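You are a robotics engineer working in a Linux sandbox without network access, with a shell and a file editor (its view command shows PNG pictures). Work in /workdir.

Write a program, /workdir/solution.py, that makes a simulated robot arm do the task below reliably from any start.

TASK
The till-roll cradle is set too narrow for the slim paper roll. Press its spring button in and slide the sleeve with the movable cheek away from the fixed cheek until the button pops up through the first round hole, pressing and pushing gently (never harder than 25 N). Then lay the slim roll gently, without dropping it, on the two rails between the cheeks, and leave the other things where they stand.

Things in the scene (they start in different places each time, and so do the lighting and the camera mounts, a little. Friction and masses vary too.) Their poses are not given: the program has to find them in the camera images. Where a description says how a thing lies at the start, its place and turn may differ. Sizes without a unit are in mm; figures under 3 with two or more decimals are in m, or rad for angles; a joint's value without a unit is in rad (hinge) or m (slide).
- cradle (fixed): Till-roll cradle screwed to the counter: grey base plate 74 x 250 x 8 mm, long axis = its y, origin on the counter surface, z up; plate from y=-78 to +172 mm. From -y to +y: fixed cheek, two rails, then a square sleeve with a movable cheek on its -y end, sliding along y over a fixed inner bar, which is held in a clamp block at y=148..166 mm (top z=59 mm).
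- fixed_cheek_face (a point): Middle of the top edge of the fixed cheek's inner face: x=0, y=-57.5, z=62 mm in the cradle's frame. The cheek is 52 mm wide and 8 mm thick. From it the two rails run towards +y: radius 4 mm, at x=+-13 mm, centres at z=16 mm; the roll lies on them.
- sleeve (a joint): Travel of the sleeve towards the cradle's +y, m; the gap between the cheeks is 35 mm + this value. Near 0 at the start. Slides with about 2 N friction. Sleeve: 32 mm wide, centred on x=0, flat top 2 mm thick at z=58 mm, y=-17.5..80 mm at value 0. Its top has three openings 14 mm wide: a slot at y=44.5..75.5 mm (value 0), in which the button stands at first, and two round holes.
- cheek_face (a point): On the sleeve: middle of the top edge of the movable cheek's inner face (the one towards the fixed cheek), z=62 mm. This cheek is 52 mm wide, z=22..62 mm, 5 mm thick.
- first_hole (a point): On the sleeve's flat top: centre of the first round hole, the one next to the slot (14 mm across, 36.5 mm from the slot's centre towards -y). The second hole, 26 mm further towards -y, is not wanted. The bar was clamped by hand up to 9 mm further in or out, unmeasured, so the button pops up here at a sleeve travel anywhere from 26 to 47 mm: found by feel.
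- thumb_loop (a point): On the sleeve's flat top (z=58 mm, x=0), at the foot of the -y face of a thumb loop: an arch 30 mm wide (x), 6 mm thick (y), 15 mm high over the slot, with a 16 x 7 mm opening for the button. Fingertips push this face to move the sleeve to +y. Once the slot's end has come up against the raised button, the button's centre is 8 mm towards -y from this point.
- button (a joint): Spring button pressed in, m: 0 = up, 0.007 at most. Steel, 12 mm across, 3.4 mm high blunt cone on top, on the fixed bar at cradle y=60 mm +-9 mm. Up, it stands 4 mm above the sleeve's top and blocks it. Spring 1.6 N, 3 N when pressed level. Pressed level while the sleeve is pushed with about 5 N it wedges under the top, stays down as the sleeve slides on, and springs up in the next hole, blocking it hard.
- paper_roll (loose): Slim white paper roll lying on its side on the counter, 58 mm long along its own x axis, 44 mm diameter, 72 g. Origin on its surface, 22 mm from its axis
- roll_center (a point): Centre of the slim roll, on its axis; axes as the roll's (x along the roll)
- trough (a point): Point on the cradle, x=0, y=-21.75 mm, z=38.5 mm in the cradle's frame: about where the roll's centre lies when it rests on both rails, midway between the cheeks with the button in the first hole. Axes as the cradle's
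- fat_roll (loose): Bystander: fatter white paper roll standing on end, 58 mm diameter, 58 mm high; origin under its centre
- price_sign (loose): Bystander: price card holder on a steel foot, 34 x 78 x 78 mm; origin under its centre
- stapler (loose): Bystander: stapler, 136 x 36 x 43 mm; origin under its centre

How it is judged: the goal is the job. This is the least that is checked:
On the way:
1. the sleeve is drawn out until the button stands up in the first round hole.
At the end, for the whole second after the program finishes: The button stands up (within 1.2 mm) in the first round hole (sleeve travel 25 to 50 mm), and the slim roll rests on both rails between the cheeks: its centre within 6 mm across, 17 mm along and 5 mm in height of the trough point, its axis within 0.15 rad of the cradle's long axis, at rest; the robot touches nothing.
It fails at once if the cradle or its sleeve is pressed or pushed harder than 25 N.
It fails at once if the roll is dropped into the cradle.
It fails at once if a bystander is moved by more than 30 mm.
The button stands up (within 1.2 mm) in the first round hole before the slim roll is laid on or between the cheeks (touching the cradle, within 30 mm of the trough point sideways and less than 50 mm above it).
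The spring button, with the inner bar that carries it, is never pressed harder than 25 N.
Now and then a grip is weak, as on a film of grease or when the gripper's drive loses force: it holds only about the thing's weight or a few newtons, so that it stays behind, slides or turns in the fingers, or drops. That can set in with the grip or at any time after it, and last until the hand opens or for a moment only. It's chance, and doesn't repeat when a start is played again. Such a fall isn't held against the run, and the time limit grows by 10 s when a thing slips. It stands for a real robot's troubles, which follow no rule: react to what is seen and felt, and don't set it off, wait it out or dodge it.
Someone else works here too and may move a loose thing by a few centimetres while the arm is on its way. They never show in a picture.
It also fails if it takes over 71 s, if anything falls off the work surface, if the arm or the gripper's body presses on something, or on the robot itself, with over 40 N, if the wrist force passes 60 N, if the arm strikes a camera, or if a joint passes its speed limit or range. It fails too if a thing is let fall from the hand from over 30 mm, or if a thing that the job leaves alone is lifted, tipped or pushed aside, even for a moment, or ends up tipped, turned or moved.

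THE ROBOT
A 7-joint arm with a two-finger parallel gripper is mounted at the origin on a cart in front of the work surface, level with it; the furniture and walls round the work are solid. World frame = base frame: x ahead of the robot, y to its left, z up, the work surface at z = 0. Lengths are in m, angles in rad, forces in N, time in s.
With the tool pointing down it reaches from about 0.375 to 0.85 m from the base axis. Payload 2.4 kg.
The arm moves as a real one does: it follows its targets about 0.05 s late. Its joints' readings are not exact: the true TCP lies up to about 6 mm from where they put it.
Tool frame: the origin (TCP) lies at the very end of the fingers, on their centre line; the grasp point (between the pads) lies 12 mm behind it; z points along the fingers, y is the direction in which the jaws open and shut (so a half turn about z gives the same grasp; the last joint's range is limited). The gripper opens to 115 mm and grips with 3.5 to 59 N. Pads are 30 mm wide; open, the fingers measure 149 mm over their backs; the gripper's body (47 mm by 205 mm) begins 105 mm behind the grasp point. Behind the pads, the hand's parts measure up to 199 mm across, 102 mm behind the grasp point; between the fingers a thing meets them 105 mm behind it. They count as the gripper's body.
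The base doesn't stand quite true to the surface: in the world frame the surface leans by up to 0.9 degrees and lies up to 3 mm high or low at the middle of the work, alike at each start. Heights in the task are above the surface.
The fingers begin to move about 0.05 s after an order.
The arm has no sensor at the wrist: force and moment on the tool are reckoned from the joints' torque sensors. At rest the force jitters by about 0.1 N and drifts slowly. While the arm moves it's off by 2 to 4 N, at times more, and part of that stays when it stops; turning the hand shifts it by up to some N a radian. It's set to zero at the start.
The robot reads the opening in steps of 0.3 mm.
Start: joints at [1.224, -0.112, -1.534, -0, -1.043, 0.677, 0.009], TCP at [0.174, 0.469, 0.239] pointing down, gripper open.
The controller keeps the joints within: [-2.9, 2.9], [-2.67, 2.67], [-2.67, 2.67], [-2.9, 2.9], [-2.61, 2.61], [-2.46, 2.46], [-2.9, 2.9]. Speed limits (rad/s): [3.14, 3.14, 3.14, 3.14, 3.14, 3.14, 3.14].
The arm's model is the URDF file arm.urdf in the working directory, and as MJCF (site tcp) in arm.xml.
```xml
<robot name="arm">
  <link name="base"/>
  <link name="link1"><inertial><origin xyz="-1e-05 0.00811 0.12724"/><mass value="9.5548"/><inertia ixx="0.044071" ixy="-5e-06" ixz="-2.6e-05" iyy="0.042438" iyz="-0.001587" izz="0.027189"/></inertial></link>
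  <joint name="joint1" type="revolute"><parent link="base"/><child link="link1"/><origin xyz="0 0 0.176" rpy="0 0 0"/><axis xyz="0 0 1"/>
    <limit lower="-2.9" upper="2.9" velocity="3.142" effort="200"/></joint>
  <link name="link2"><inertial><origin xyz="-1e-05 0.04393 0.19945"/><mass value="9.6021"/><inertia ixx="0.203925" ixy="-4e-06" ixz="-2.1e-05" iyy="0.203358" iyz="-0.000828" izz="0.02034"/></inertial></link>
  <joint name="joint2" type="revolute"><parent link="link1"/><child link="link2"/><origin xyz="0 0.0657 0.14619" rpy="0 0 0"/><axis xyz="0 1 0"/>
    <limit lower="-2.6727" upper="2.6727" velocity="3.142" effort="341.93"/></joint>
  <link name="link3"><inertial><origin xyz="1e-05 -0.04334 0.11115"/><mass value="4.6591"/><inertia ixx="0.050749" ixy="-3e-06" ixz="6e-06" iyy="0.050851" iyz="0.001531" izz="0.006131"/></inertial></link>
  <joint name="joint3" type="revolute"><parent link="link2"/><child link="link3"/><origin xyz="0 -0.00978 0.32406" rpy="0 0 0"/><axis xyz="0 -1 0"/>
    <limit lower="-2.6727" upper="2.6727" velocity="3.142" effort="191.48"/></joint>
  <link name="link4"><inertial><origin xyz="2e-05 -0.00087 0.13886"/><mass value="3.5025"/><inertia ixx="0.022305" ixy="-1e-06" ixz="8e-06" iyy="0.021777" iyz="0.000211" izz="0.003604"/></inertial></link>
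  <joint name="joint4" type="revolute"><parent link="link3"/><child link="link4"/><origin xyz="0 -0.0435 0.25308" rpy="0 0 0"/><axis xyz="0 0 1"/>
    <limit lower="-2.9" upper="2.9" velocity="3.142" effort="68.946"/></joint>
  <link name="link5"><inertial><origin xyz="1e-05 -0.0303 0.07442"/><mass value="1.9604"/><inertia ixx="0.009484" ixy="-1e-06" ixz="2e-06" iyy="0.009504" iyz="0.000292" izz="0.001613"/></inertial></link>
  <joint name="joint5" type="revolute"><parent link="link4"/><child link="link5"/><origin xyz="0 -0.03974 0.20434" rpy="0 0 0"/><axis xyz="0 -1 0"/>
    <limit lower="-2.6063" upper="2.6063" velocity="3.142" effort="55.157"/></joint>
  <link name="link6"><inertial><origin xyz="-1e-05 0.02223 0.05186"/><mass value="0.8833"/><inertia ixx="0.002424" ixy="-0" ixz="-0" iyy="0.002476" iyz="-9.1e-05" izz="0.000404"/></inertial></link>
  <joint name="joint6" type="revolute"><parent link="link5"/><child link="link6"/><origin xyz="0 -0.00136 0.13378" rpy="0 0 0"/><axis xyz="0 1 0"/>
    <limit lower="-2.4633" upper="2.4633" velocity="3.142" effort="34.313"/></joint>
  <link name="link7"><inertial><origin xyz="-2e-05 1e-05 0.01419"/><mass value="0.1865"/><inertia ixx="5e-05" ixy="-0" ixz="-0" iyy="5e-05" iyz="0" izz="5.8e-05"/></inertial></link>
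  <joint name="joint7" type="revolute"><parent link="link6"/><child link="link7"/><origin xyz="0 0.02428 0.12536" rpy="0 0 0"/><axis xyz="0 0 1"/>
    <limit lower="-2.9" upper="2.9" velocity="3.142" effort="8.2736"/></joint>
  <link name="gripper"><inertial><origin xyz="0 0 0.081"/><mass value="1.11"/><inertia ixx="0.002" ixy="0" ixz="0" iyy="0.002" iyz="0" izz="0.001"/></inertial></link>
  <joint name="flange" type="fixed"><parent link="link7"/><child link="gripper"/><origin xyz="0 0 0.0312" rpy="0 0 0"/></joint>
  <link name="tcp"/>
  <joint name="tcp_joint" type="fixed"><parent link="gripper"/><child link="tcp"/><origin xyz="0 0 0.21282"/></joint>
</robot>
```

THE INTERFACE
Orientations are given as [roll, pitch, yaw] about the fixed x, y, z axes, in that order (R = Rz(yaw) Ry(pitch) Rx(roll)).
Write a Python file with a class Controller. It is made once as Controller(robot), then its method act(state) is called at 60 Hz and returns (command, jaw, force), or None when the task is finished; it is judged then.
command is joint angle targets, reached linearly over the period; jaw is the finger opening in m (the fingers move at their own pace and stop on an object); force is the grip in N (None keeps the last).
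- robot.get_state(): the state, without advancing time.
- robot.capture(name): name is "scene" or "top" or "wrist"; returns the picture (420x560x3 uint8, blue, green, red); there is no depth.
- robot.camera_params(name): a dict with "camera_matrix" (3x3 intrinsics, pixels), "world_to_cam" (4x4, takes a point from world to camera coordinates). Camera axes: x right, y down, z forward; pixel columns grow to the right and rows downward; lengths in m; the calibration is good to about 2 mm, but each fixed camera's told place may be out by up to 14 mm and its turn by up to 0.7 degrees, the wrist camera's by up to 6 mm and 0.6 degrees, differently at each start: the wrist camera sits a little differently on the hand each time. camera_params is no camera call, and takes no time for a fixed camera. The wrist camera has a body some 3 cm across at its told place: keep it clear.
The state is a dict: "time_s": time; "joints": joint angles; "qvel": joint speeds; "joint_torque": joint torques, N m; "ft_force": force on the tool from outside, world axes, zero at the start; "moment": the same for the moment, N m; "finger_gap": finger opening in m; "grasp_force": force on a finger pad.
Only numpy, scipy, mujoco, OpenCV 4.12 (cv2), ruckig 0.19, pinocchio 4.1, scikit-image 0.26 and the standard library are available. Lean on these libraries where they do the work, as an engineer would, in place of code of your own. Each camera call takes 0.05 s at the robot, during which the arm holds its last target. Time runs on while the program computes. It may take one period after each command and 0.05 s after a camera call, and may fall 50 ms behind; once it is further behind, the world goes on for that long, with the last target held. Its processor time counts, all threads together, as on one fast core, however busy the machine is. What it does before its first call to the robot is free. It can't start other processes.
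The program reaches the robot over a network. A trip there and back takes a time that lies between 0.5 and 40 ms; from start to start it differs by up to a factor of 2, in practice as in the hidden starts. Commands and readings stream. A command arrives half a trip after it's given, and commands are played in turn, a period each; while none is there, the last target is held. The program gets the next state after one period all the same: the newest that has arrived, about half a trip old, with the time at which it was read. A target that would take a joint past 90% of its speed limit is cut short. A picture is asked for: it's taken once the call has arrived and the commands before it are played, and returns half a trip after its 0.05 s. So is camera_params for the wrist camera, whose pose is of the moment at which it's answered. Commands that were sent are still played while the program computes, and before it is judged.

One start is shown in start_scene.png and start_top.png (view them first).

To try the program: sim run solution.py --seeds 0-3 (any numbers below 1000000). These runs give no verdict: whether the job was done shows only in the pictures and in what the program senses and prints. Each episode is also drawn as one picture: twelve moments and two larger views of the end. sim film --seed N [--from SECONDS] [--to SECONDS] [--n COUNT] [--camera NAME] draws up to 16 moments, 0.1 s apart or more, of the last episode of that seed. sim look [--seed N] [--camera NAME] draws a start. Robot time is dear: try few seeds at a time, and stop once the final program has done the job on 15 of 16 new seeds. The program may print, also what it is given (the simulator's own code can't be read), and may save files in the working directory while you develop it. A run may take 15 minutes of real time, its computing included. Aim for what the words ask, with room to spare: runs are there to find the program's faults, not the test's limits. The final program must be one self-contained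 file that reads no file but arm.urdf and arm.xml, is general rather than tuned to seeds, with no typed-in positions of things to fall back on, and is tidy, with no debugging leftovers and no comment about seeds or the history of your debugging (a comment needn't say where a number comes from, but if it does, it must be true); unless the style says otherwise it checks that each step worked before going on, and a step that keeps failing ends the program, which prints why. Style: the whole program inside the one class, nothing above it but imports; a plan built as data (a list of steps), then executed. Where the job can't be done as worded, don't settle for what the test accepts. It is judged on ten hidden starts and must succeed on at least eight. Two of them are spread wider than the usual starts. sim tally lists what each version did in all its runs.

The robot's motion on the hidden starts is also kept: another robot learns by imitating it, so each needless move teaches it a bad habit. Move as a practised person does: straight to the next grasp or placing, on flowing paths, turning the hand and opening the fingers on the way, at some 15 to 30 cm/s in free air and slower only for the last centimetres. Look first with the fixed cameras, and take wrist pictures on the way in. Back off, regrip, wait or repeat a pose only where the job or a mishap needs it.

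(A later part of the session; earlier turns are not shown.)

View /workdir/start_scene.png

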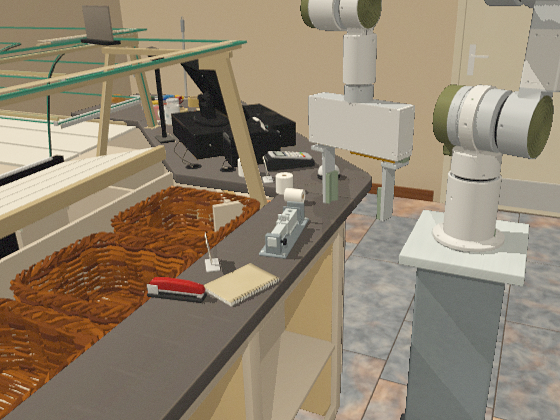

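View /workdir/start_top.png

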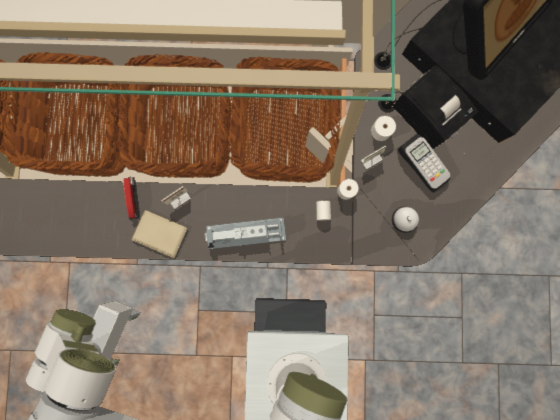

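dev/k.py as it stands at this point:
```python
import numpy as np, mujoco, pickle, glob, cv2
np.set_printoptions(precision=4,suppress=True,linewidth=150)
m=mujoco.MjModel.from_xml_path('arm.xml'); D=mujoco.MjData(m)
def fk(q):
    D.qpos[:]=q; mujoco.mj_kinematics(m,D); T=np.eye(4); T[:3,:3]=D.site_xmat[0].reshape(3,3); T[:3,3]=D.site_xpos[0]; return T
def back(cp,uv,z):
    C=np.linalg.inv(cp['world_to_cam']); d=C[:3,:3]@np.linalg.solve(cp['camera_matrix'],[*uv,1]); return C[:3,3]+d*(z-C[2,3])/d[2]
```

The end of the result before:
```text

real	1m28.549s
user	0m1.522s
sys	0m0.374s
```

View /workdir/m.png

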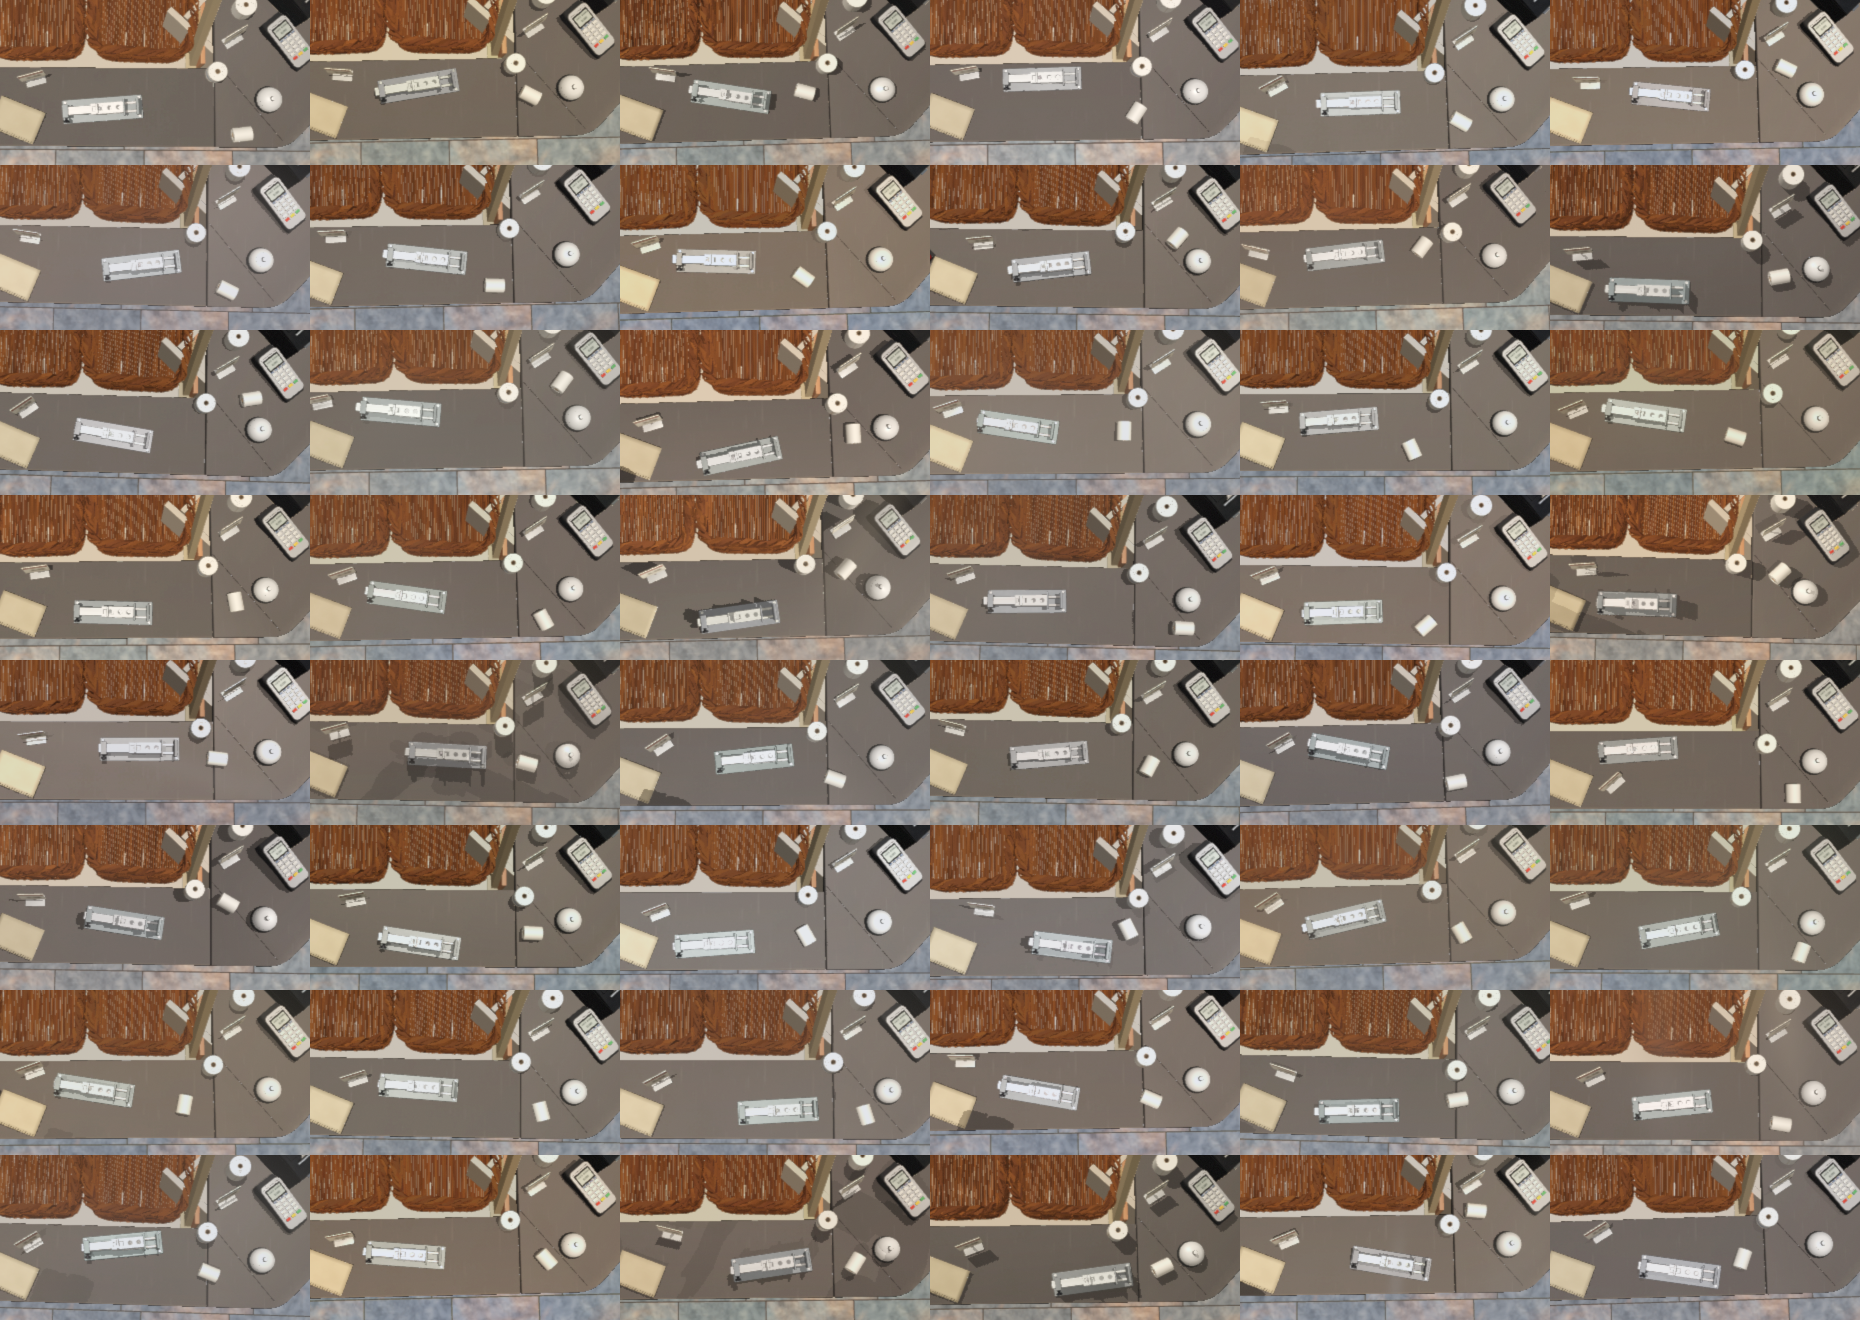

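```bash
cd /workdir; cat > dev/base.py <<'E'
import numpy as np, mujoco, pickle, time, cv2
from scipy.spatial.transform import Rotation as Rot
class Controller:
    def __init__(s, robot):
        s.m=mujoco.MjModel.from_xml_path('arm.xml'); s.d=mujoco.MjData(s.m)
        s.r=robot; s.gen=None; s.jaw=0.115; s.force=20; s.log=[]; s.pics=[]; s.tag=''
    def fk(s,q):
        s.d.qpos[:]=q; mujoco.mj_kinematics(s.m,s.d); T=np.eye(4); T[:3,:3]=s.d.site_xmat[0].reshape(3,3); T[:3,3]=s.d.site_xpos[0]; return T
    def ik(s,p):
        R=Rot.from_euler('xyz',[np.pi,0,p[3]]).as_matrix(); q=s.q.copy(); J=np.zeros((6,7))
        for i in range(3):
            T=s.fk(q); mujoco.mj_comPos(s.m,s.d); mujoco.mj_jacSite(s.m,s.d,J[:3],J[3:],0)
            e=np.r_[p[:3]-T[:3,3],Rot.from_matrix(R@T[:3,:3].T).as_rotvec()]
            q+=J.T@np.linalg.solve(J@J.T+1e-6*np.eye(6),e)
        s.q=q; s.p=np.array(p,float)
    def move(s,p,T,stop=None):
        a=s.p.copy(); n=int(T*60)
        for i in range(1,n+1):
            u=i/n; u=u**3*(10-15*u+6*u*u); s.ik(a+(np.array(p)-a)*u); yield
    def creep(s,v,dist,stop):
        v=np.r_[v,0]; a=s.p.copy()
        while np.linalg.norm(s.p-a)<dist and not stop():
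            s.ik(s.p+v/60); yield
    def wait(s,T):
        for i in range(int(T*60)): yield
    def pic(s,n='wrist'):
        im=s.r.capture(n); cp=s.r.camera_params(n); st=s.r.get_state()
        s.pics.append(dict(n=n,im=im,cp=cp,st=st,T=s.fk(st['joints']),p=s.p.copy(),tag=s.tag))
    def act(s,st):
        s.st=st
        if s.gen is None:
            s.q=np.array(st['joints']); T=s.fk(s.q); s.p=np.r_[T[:3,3],np.arctan2(T[1,0],T[0,0])]; s.gen=s.run()
        try: next(s.gen)
        except StopIteration:
            pickle.dump((s.log,s.pics),open(f'data/{s.NAME}.pkl','wb')); return None
        s.log.append(dict(st,p=s.p.copy(),x=s.fk(st['joints'])[:3,3].copy(),tag=s.tag))
        return s.q,s.jaw,s.force
E
cat dev/base.py > dev/p1.py; cat >> dev/p1.py <<'E'
    NAME='p1'
    def run(s):
        s.pic('top'); s.pic()
        y=-np.pi/2*2+0.0
        print(s.p)
        s.jaw=0.0
        yield from s.move([0.497,0.18,0.17,-np.pi+0.05],2.0)
        yield from s.wait(0.4); s.pic(); s.pic('scene'); s.pic('top')
        yield from s.move([0.497,0.18,0.11,-np.pi+0.05],1.0)
        yield from s.wait(0.4); s.pic(); s.pic('scene')
        yield from s.move([0.497,0.18,0.11,-np.pi/2+0.05],1.5)
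        yield from s.wait(0.4); s.pic(); s.pic('scene')
        s.jaw=0.06
        yield from s.move([0.497,0.11,0.13,-np.pi/2+0.05],1.0)
        yield from s.wait(0.4); s.pic(); s.pic('scene')
        s.jaw=0.075
        yield from s.move([0.414,-0.248,0.12,-np.pi/2+0.05],2.0)
        yield from s.wait(0.4); s.pic(); s.pic('scene')
        print(s.q)
E
sim run dev/p1.py --seeds 0; python3 -c "
import sys; sys.path.insert(0,'dev')
from k import *
L,P=pickle.load(open('data/p1.pkl','rb'))
W=[p for p in P if p['n']=='wrist']
for p in W: print(p['p'],p['T'][:3,3],p['st']['joints'],p['st']['ft_force'],p['st']['finger_gap']); print((np.linalg.inv(p['T'])@np.linalg.inv(p['cp']['world_to_cam']))[:3])
I=[cv2.resize(p['im'],None,fx=1.6,fy=1.6,interpolation=cv2.INTER_CUBIC) for p in W[1:]]
cv2.imwrite('m.png',np.vstack([np.hstack(I[0:2]),np.hstack(I[2:4])]))
S=[cv2.resize(p['im'][60:300,200:400],None,fx=3,fy=3,interpolation=cv2.INTER_CUBIC) for p in P if p['n']=='scene']
cv2.imwrite('m2.png',np.hstack(S[1:4]))
"
```

View /workdir/m.png

View /workdir/m2.png

```text
seed 0: ran (12.21 s)
  peaks (forces smoothed over 0.04 s; joint_speed as a share of its limit): {'wrist_N': 8.17, 'joint_speed': 0.62}
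  printed:
    [ 0.17204952  0.46315394  0.23009503 -1.92658604]
    [-5.30591307e-01 -1.15933495e-01 -1.76838100e+00 -4.46058445e-17
     -9.88899976e-01  5.00245174e-01 -2.15138763e+00]
seed 0 drawn, picture: /workdir/pics/film_2_0.png
1 run
[ 0.172   0.4632  0.2301 -1.9266] [0.1722 0.4629 0.2299] [ 1.2238 -0.1066 -1.5445 -0.0002 -1.0455  0.6769  0.0088] [-1.8305 -0.0671 -1.5825] 0.115354
[[ 0.0004  0.9683  0.25   -0.0782]
 [-1.      0.0008 -0.0012 -0.0191]
 [-0.0013 -0.25    0.9683 -0.1929]]
[ 0.497   0.18    0.17   -3.0916] [0.4969 0.1799 0.1699] [ 0.3562 -0.0158 -1.5799 -0.0006 -0.9714  0.6062  0.3058] [ 3.5922 -4.2134 -2.2483] 0.000548
[[ 0.0004  0.9683  0.25   -0.0782]
 [-1.      0.0008 -0.0012 -0.0191]
 [-0.0013 -0.25    0.9682 -0.1929]]
[ 0.497   0.18    0.11   -3.0916] [0.4972 0.1799 0.11  ] [ 0.3556  0.0204 -1.6629 -0.0001 -0.9292  0.5289  0.3058] [ 3.9764 -4.2571 -1.6045] 0.000548
[[ 0.0004  0.9683  0.2499 -0.0782]
 [-1.      0.0007 -0.0012 -0.0191]
 [-0.0013 -0.2499  0.9683 -0.193 ]]
[ 0.497   0.18    0.11   -1.5208] [0.4971 0.1799 0.1099] [ 0.3556  0.0204 -1.663  -0.0001 -0.9293  0.5289 -1.2649] [-3.1194  0.9989 -1.5649] 0.000548
[[ 0.0004  0.9683  0.25   -0.0782]
 [-1.      0.0007 -0.0012 -0.0191]
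 [-0.0013 -0.25    0.9683 -0.1929]]
[ 0.497   0.11    0.13   -1.5208] [0.4969 0.11   0.13  ] [ 0.226  -0.0485 -1.6881  0.0005 -0.9661  0.536  -1.3945] [-1.8696  1.8723 -1.4847] 0.060006
[[ 0.0005  0.9683  0.25   -0.0782]
 [-1.      0.0008 -0.0011 -0.0191]
 [-0.0013 -0.25    0.9683 -0.1929]]
[ 0.414  -0.248   0.12   -1.5208] [ 0.414  -0.2478  0.12  ] [-0.5304 -0.116  -1.7685  0.0001 -0.989   0.5002 -2.1515] [-3.2882  1.2886 -0.8775] 0.075076
[[ 0.0005  0.9682  0.25   -0.0782]
 [-1.      0.0008 -0.0011 -0.0191]
 [-0.0013 -0.25    0.9682 -0.1929]]
```

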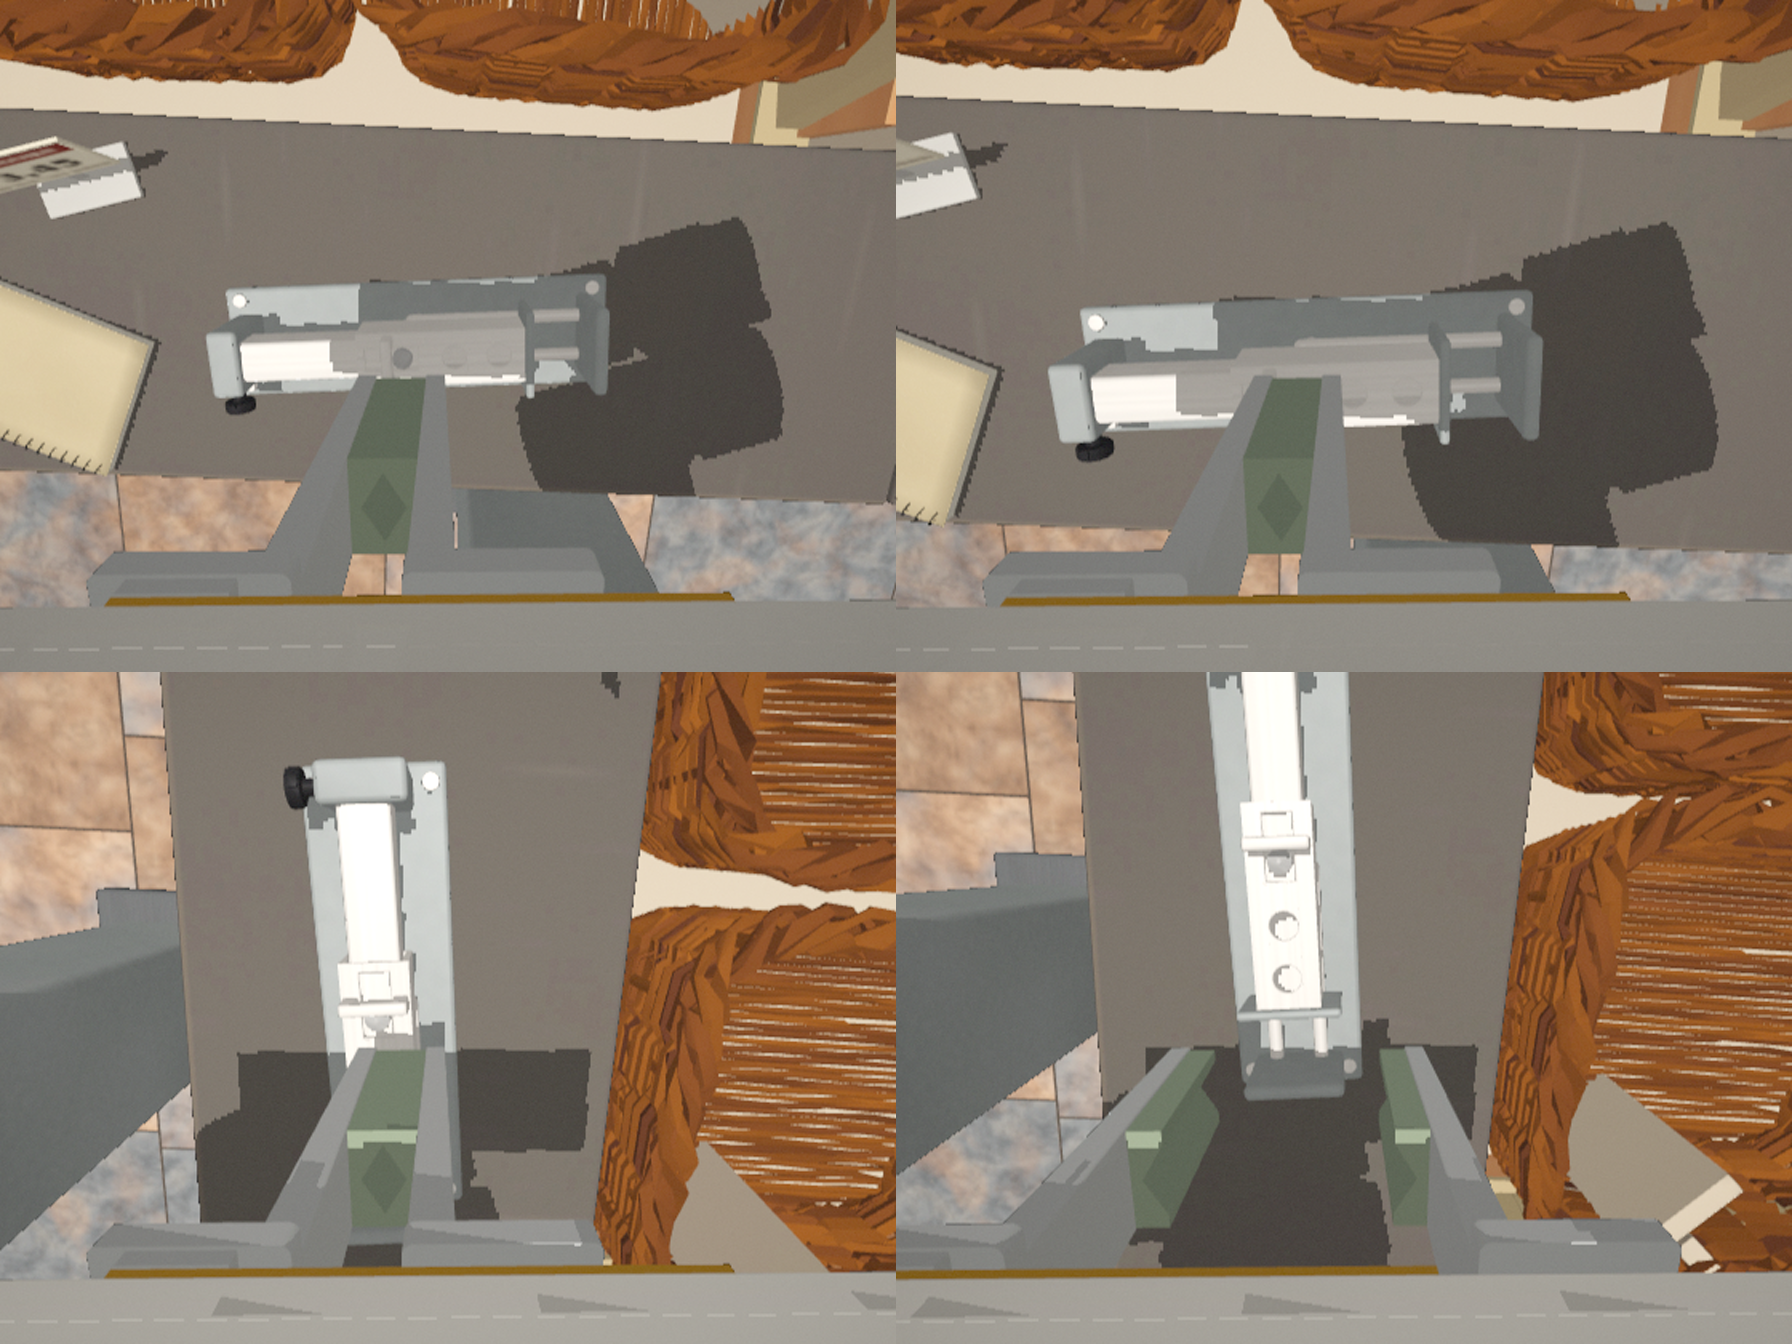

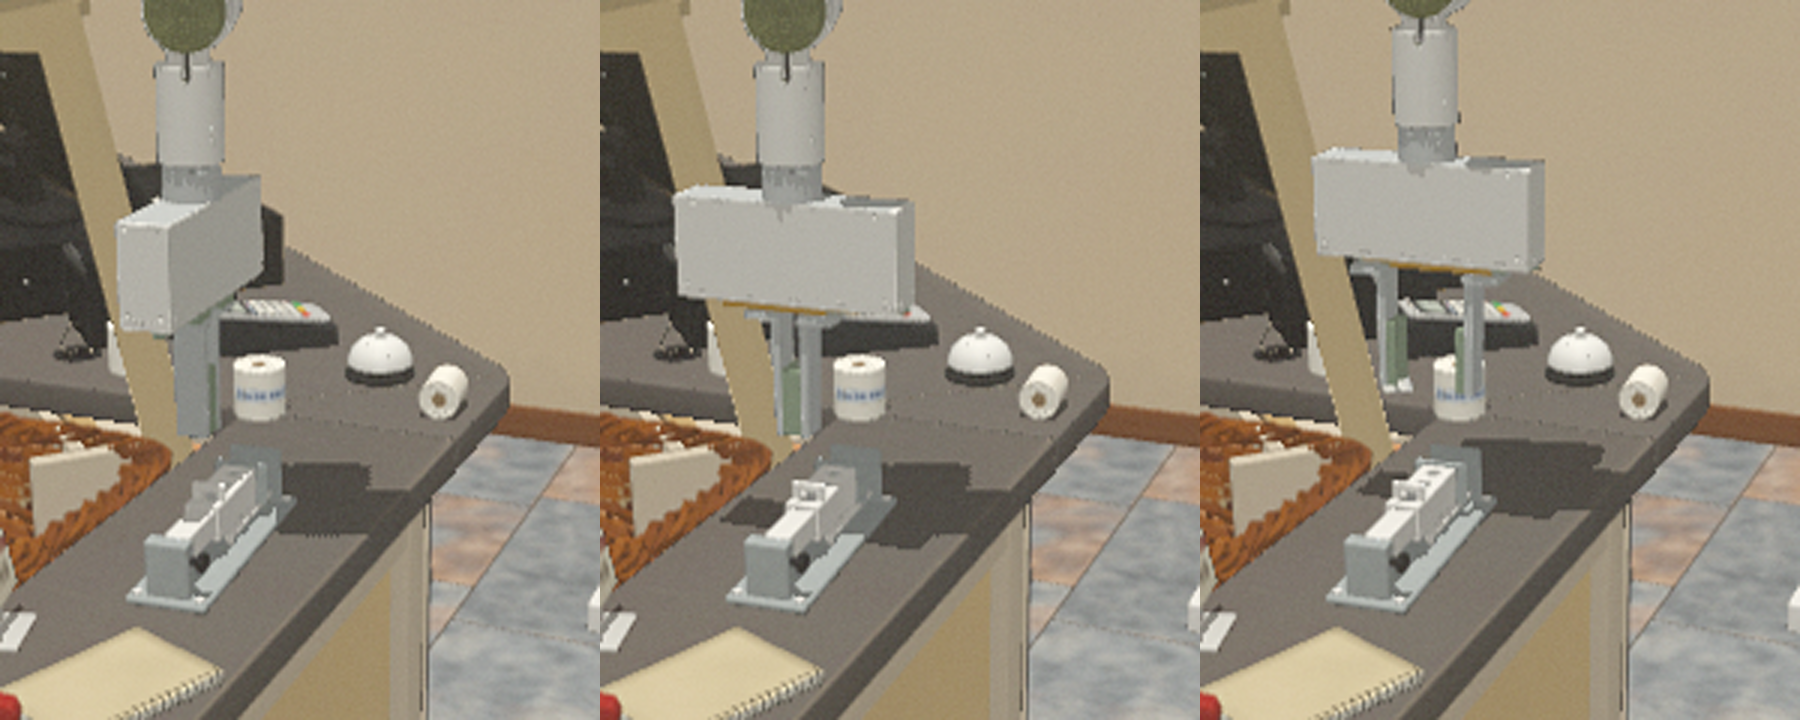

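```bash
cd /workdir; python3 -c "
import sys; sys.path.insert(0,'dev')
from k import *
L,P=pickle.load(open('data/p1.pkl','rb'))
W=[p for p in P if p['n']=='wrist']
z=lambda im,a,b,c,d,f:cv2.resize(im[a:b,c:d],None,fx=f,fy=f,interpolation=cv2.INTER_NEAREST)
A=np.hstack([z(W[0]['im'],220,360,50,170,5),z(W[0]['im'],220,360,330,450,5),z(W[5]['im'],220,360,90,210,5)])
B=z(W[5]['im'],110,270,60,420,5)
cv2.imwrite('m.png',np.vstack([A,B]))
cv2.imwrite('m2.png',np.vstack([z(W[1]['im'],160,270,110,410,6),z(W[2]['im'],170,295,90,420,6)[:,60:1860]]))
"
```

View /workdir/m.png

View /workdir/m2.png

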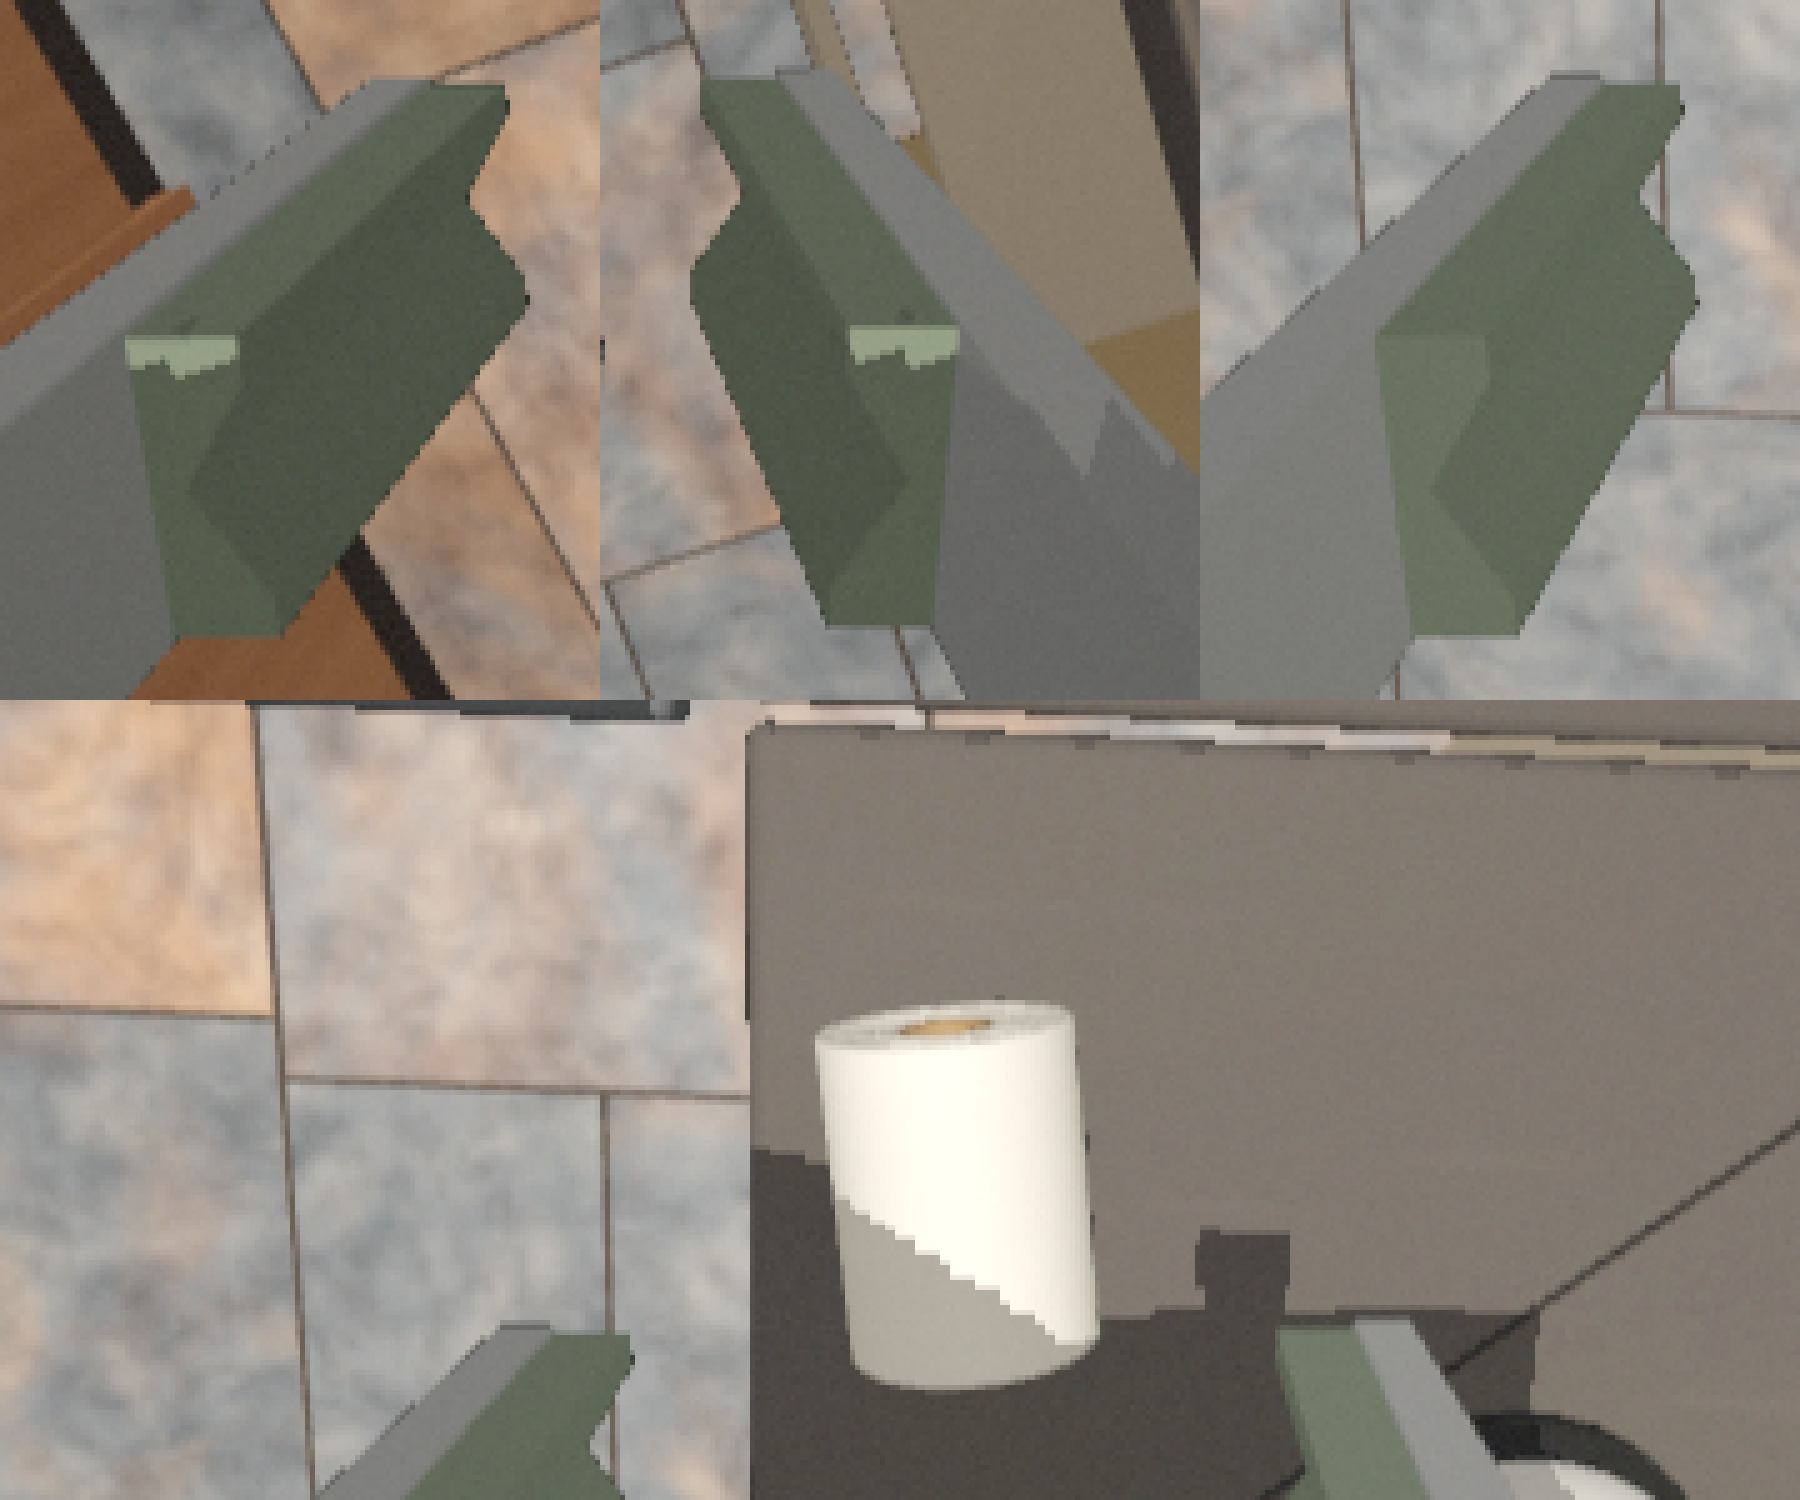

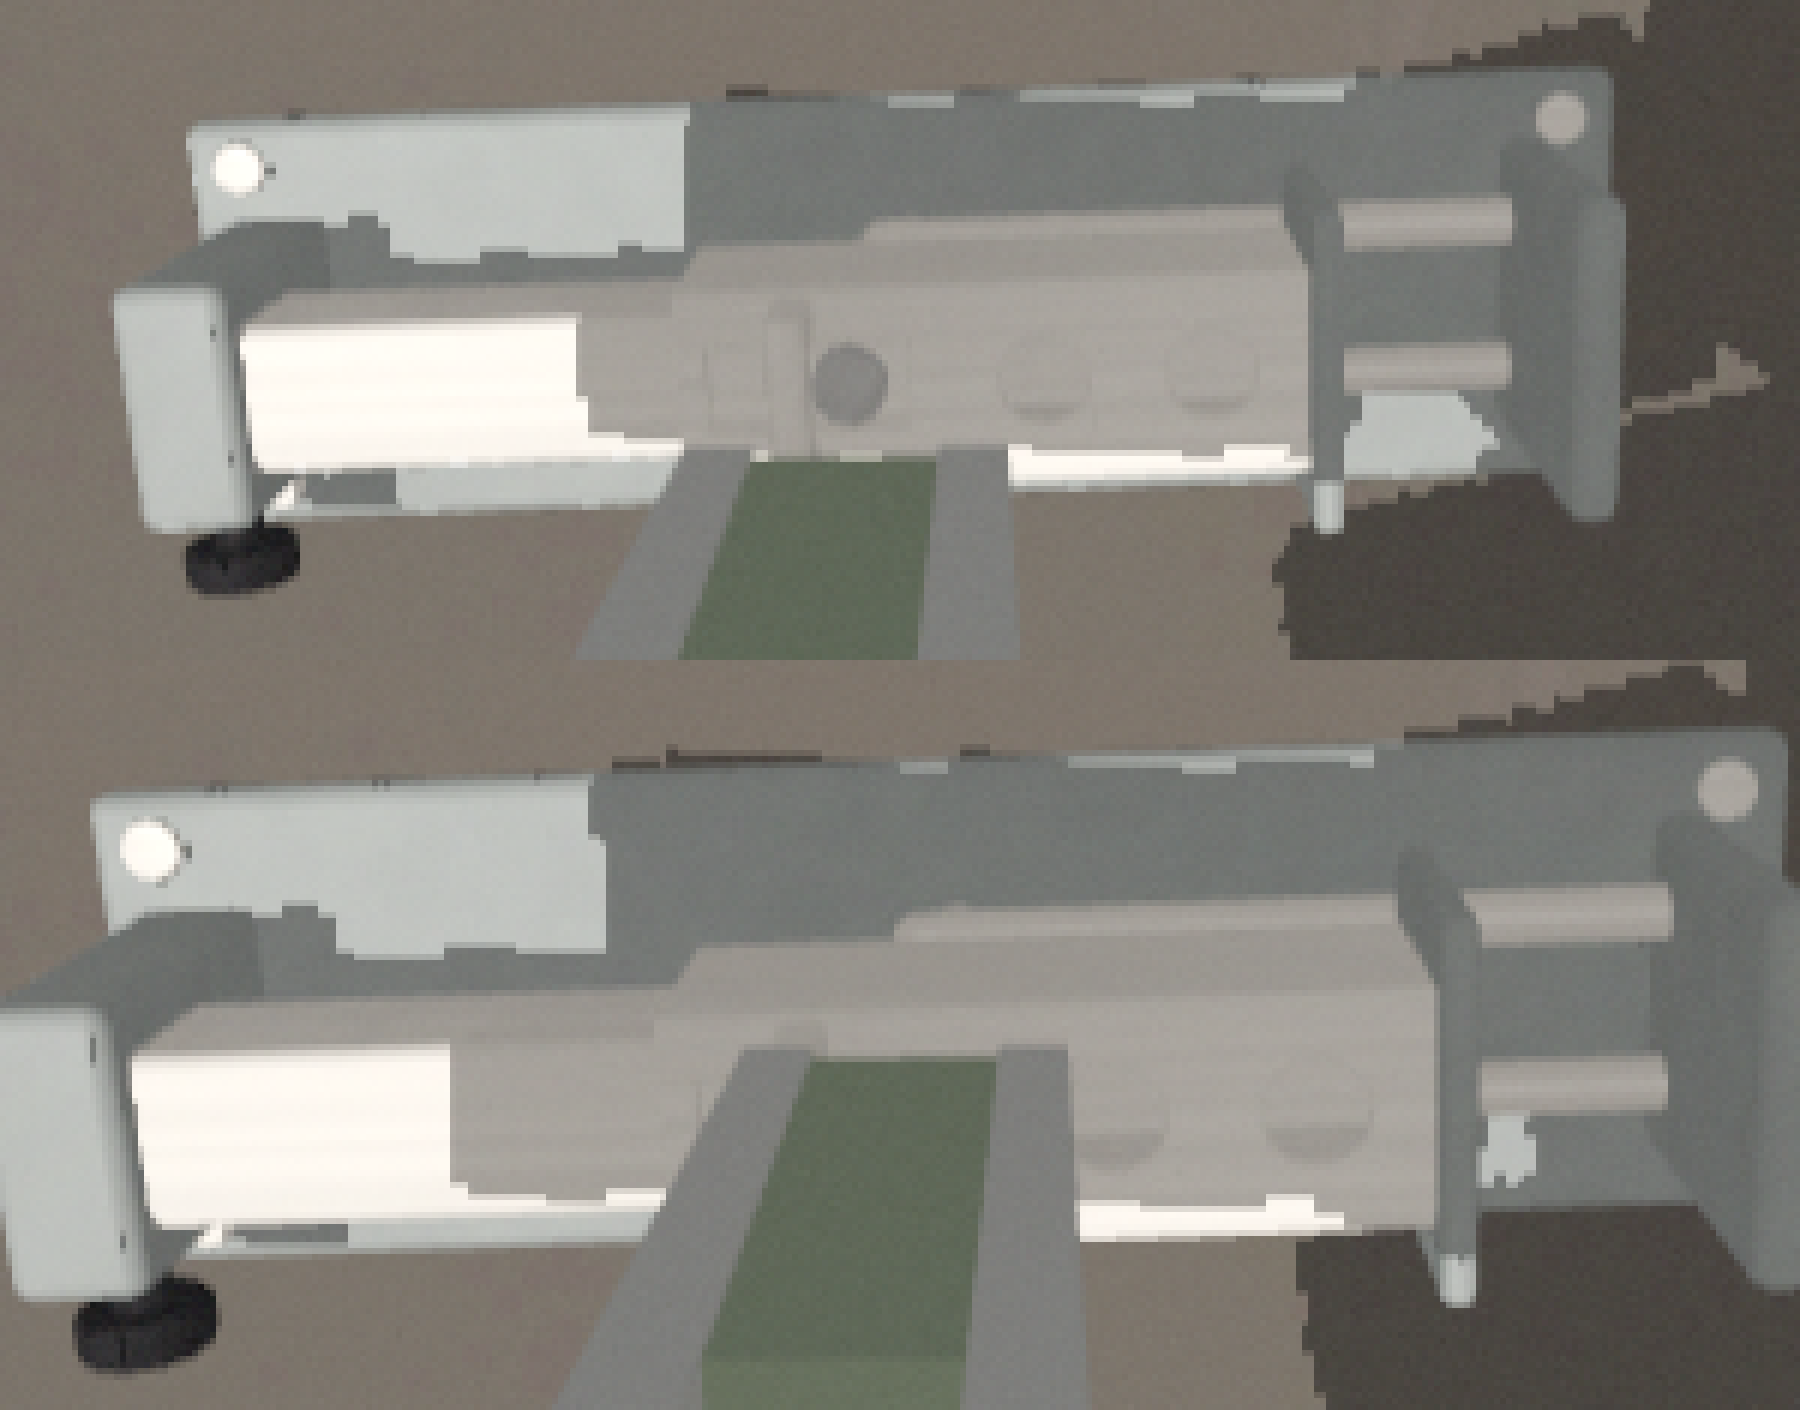

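```bash
cd /workdir; for s in 20 25 44 23; do f=$(sim look --seed $s --camera wrist | awk '{print $2}'); mv $f looks/wrist_$s.png; done; python3 -c "
import sys; sys.path.insert(0,'dev')
from k import *
L,P=pickle.load(open('data/p1.pkl','rb'))
W=[p for p in P if p['n']=='wrist']
def ch(im):
    f=np.log(cv2.GaussianBlur(im.astype(np.float32),(0,0),0.7)+8); c=f[...,1]-f[...,2]
    return cv2.cvtColor(np.clip(160+c*900,0,255).astype(np.uint8),cv2.COLOR_GRAY2BGR)
T=[cv2.resize(cv2.imread(f'looks/top_{i}.png')[120:330,170:450],None,fx=2,fy=2,interpolation=cv2.INTER_NEAREST) for i in (20,25,44)]
cv2.imwrite('m.png',np.vstack([np.hstack([ch(W[i]['im']) for i in (0,1,4)]),np.hstack(T),np.hstack([ch(t) for t in T]),np.hstack([cv2.imread(f'looks/wrist_{i}.png') for i in (20,25,44)])]))
"
```

View /workdir/m.png

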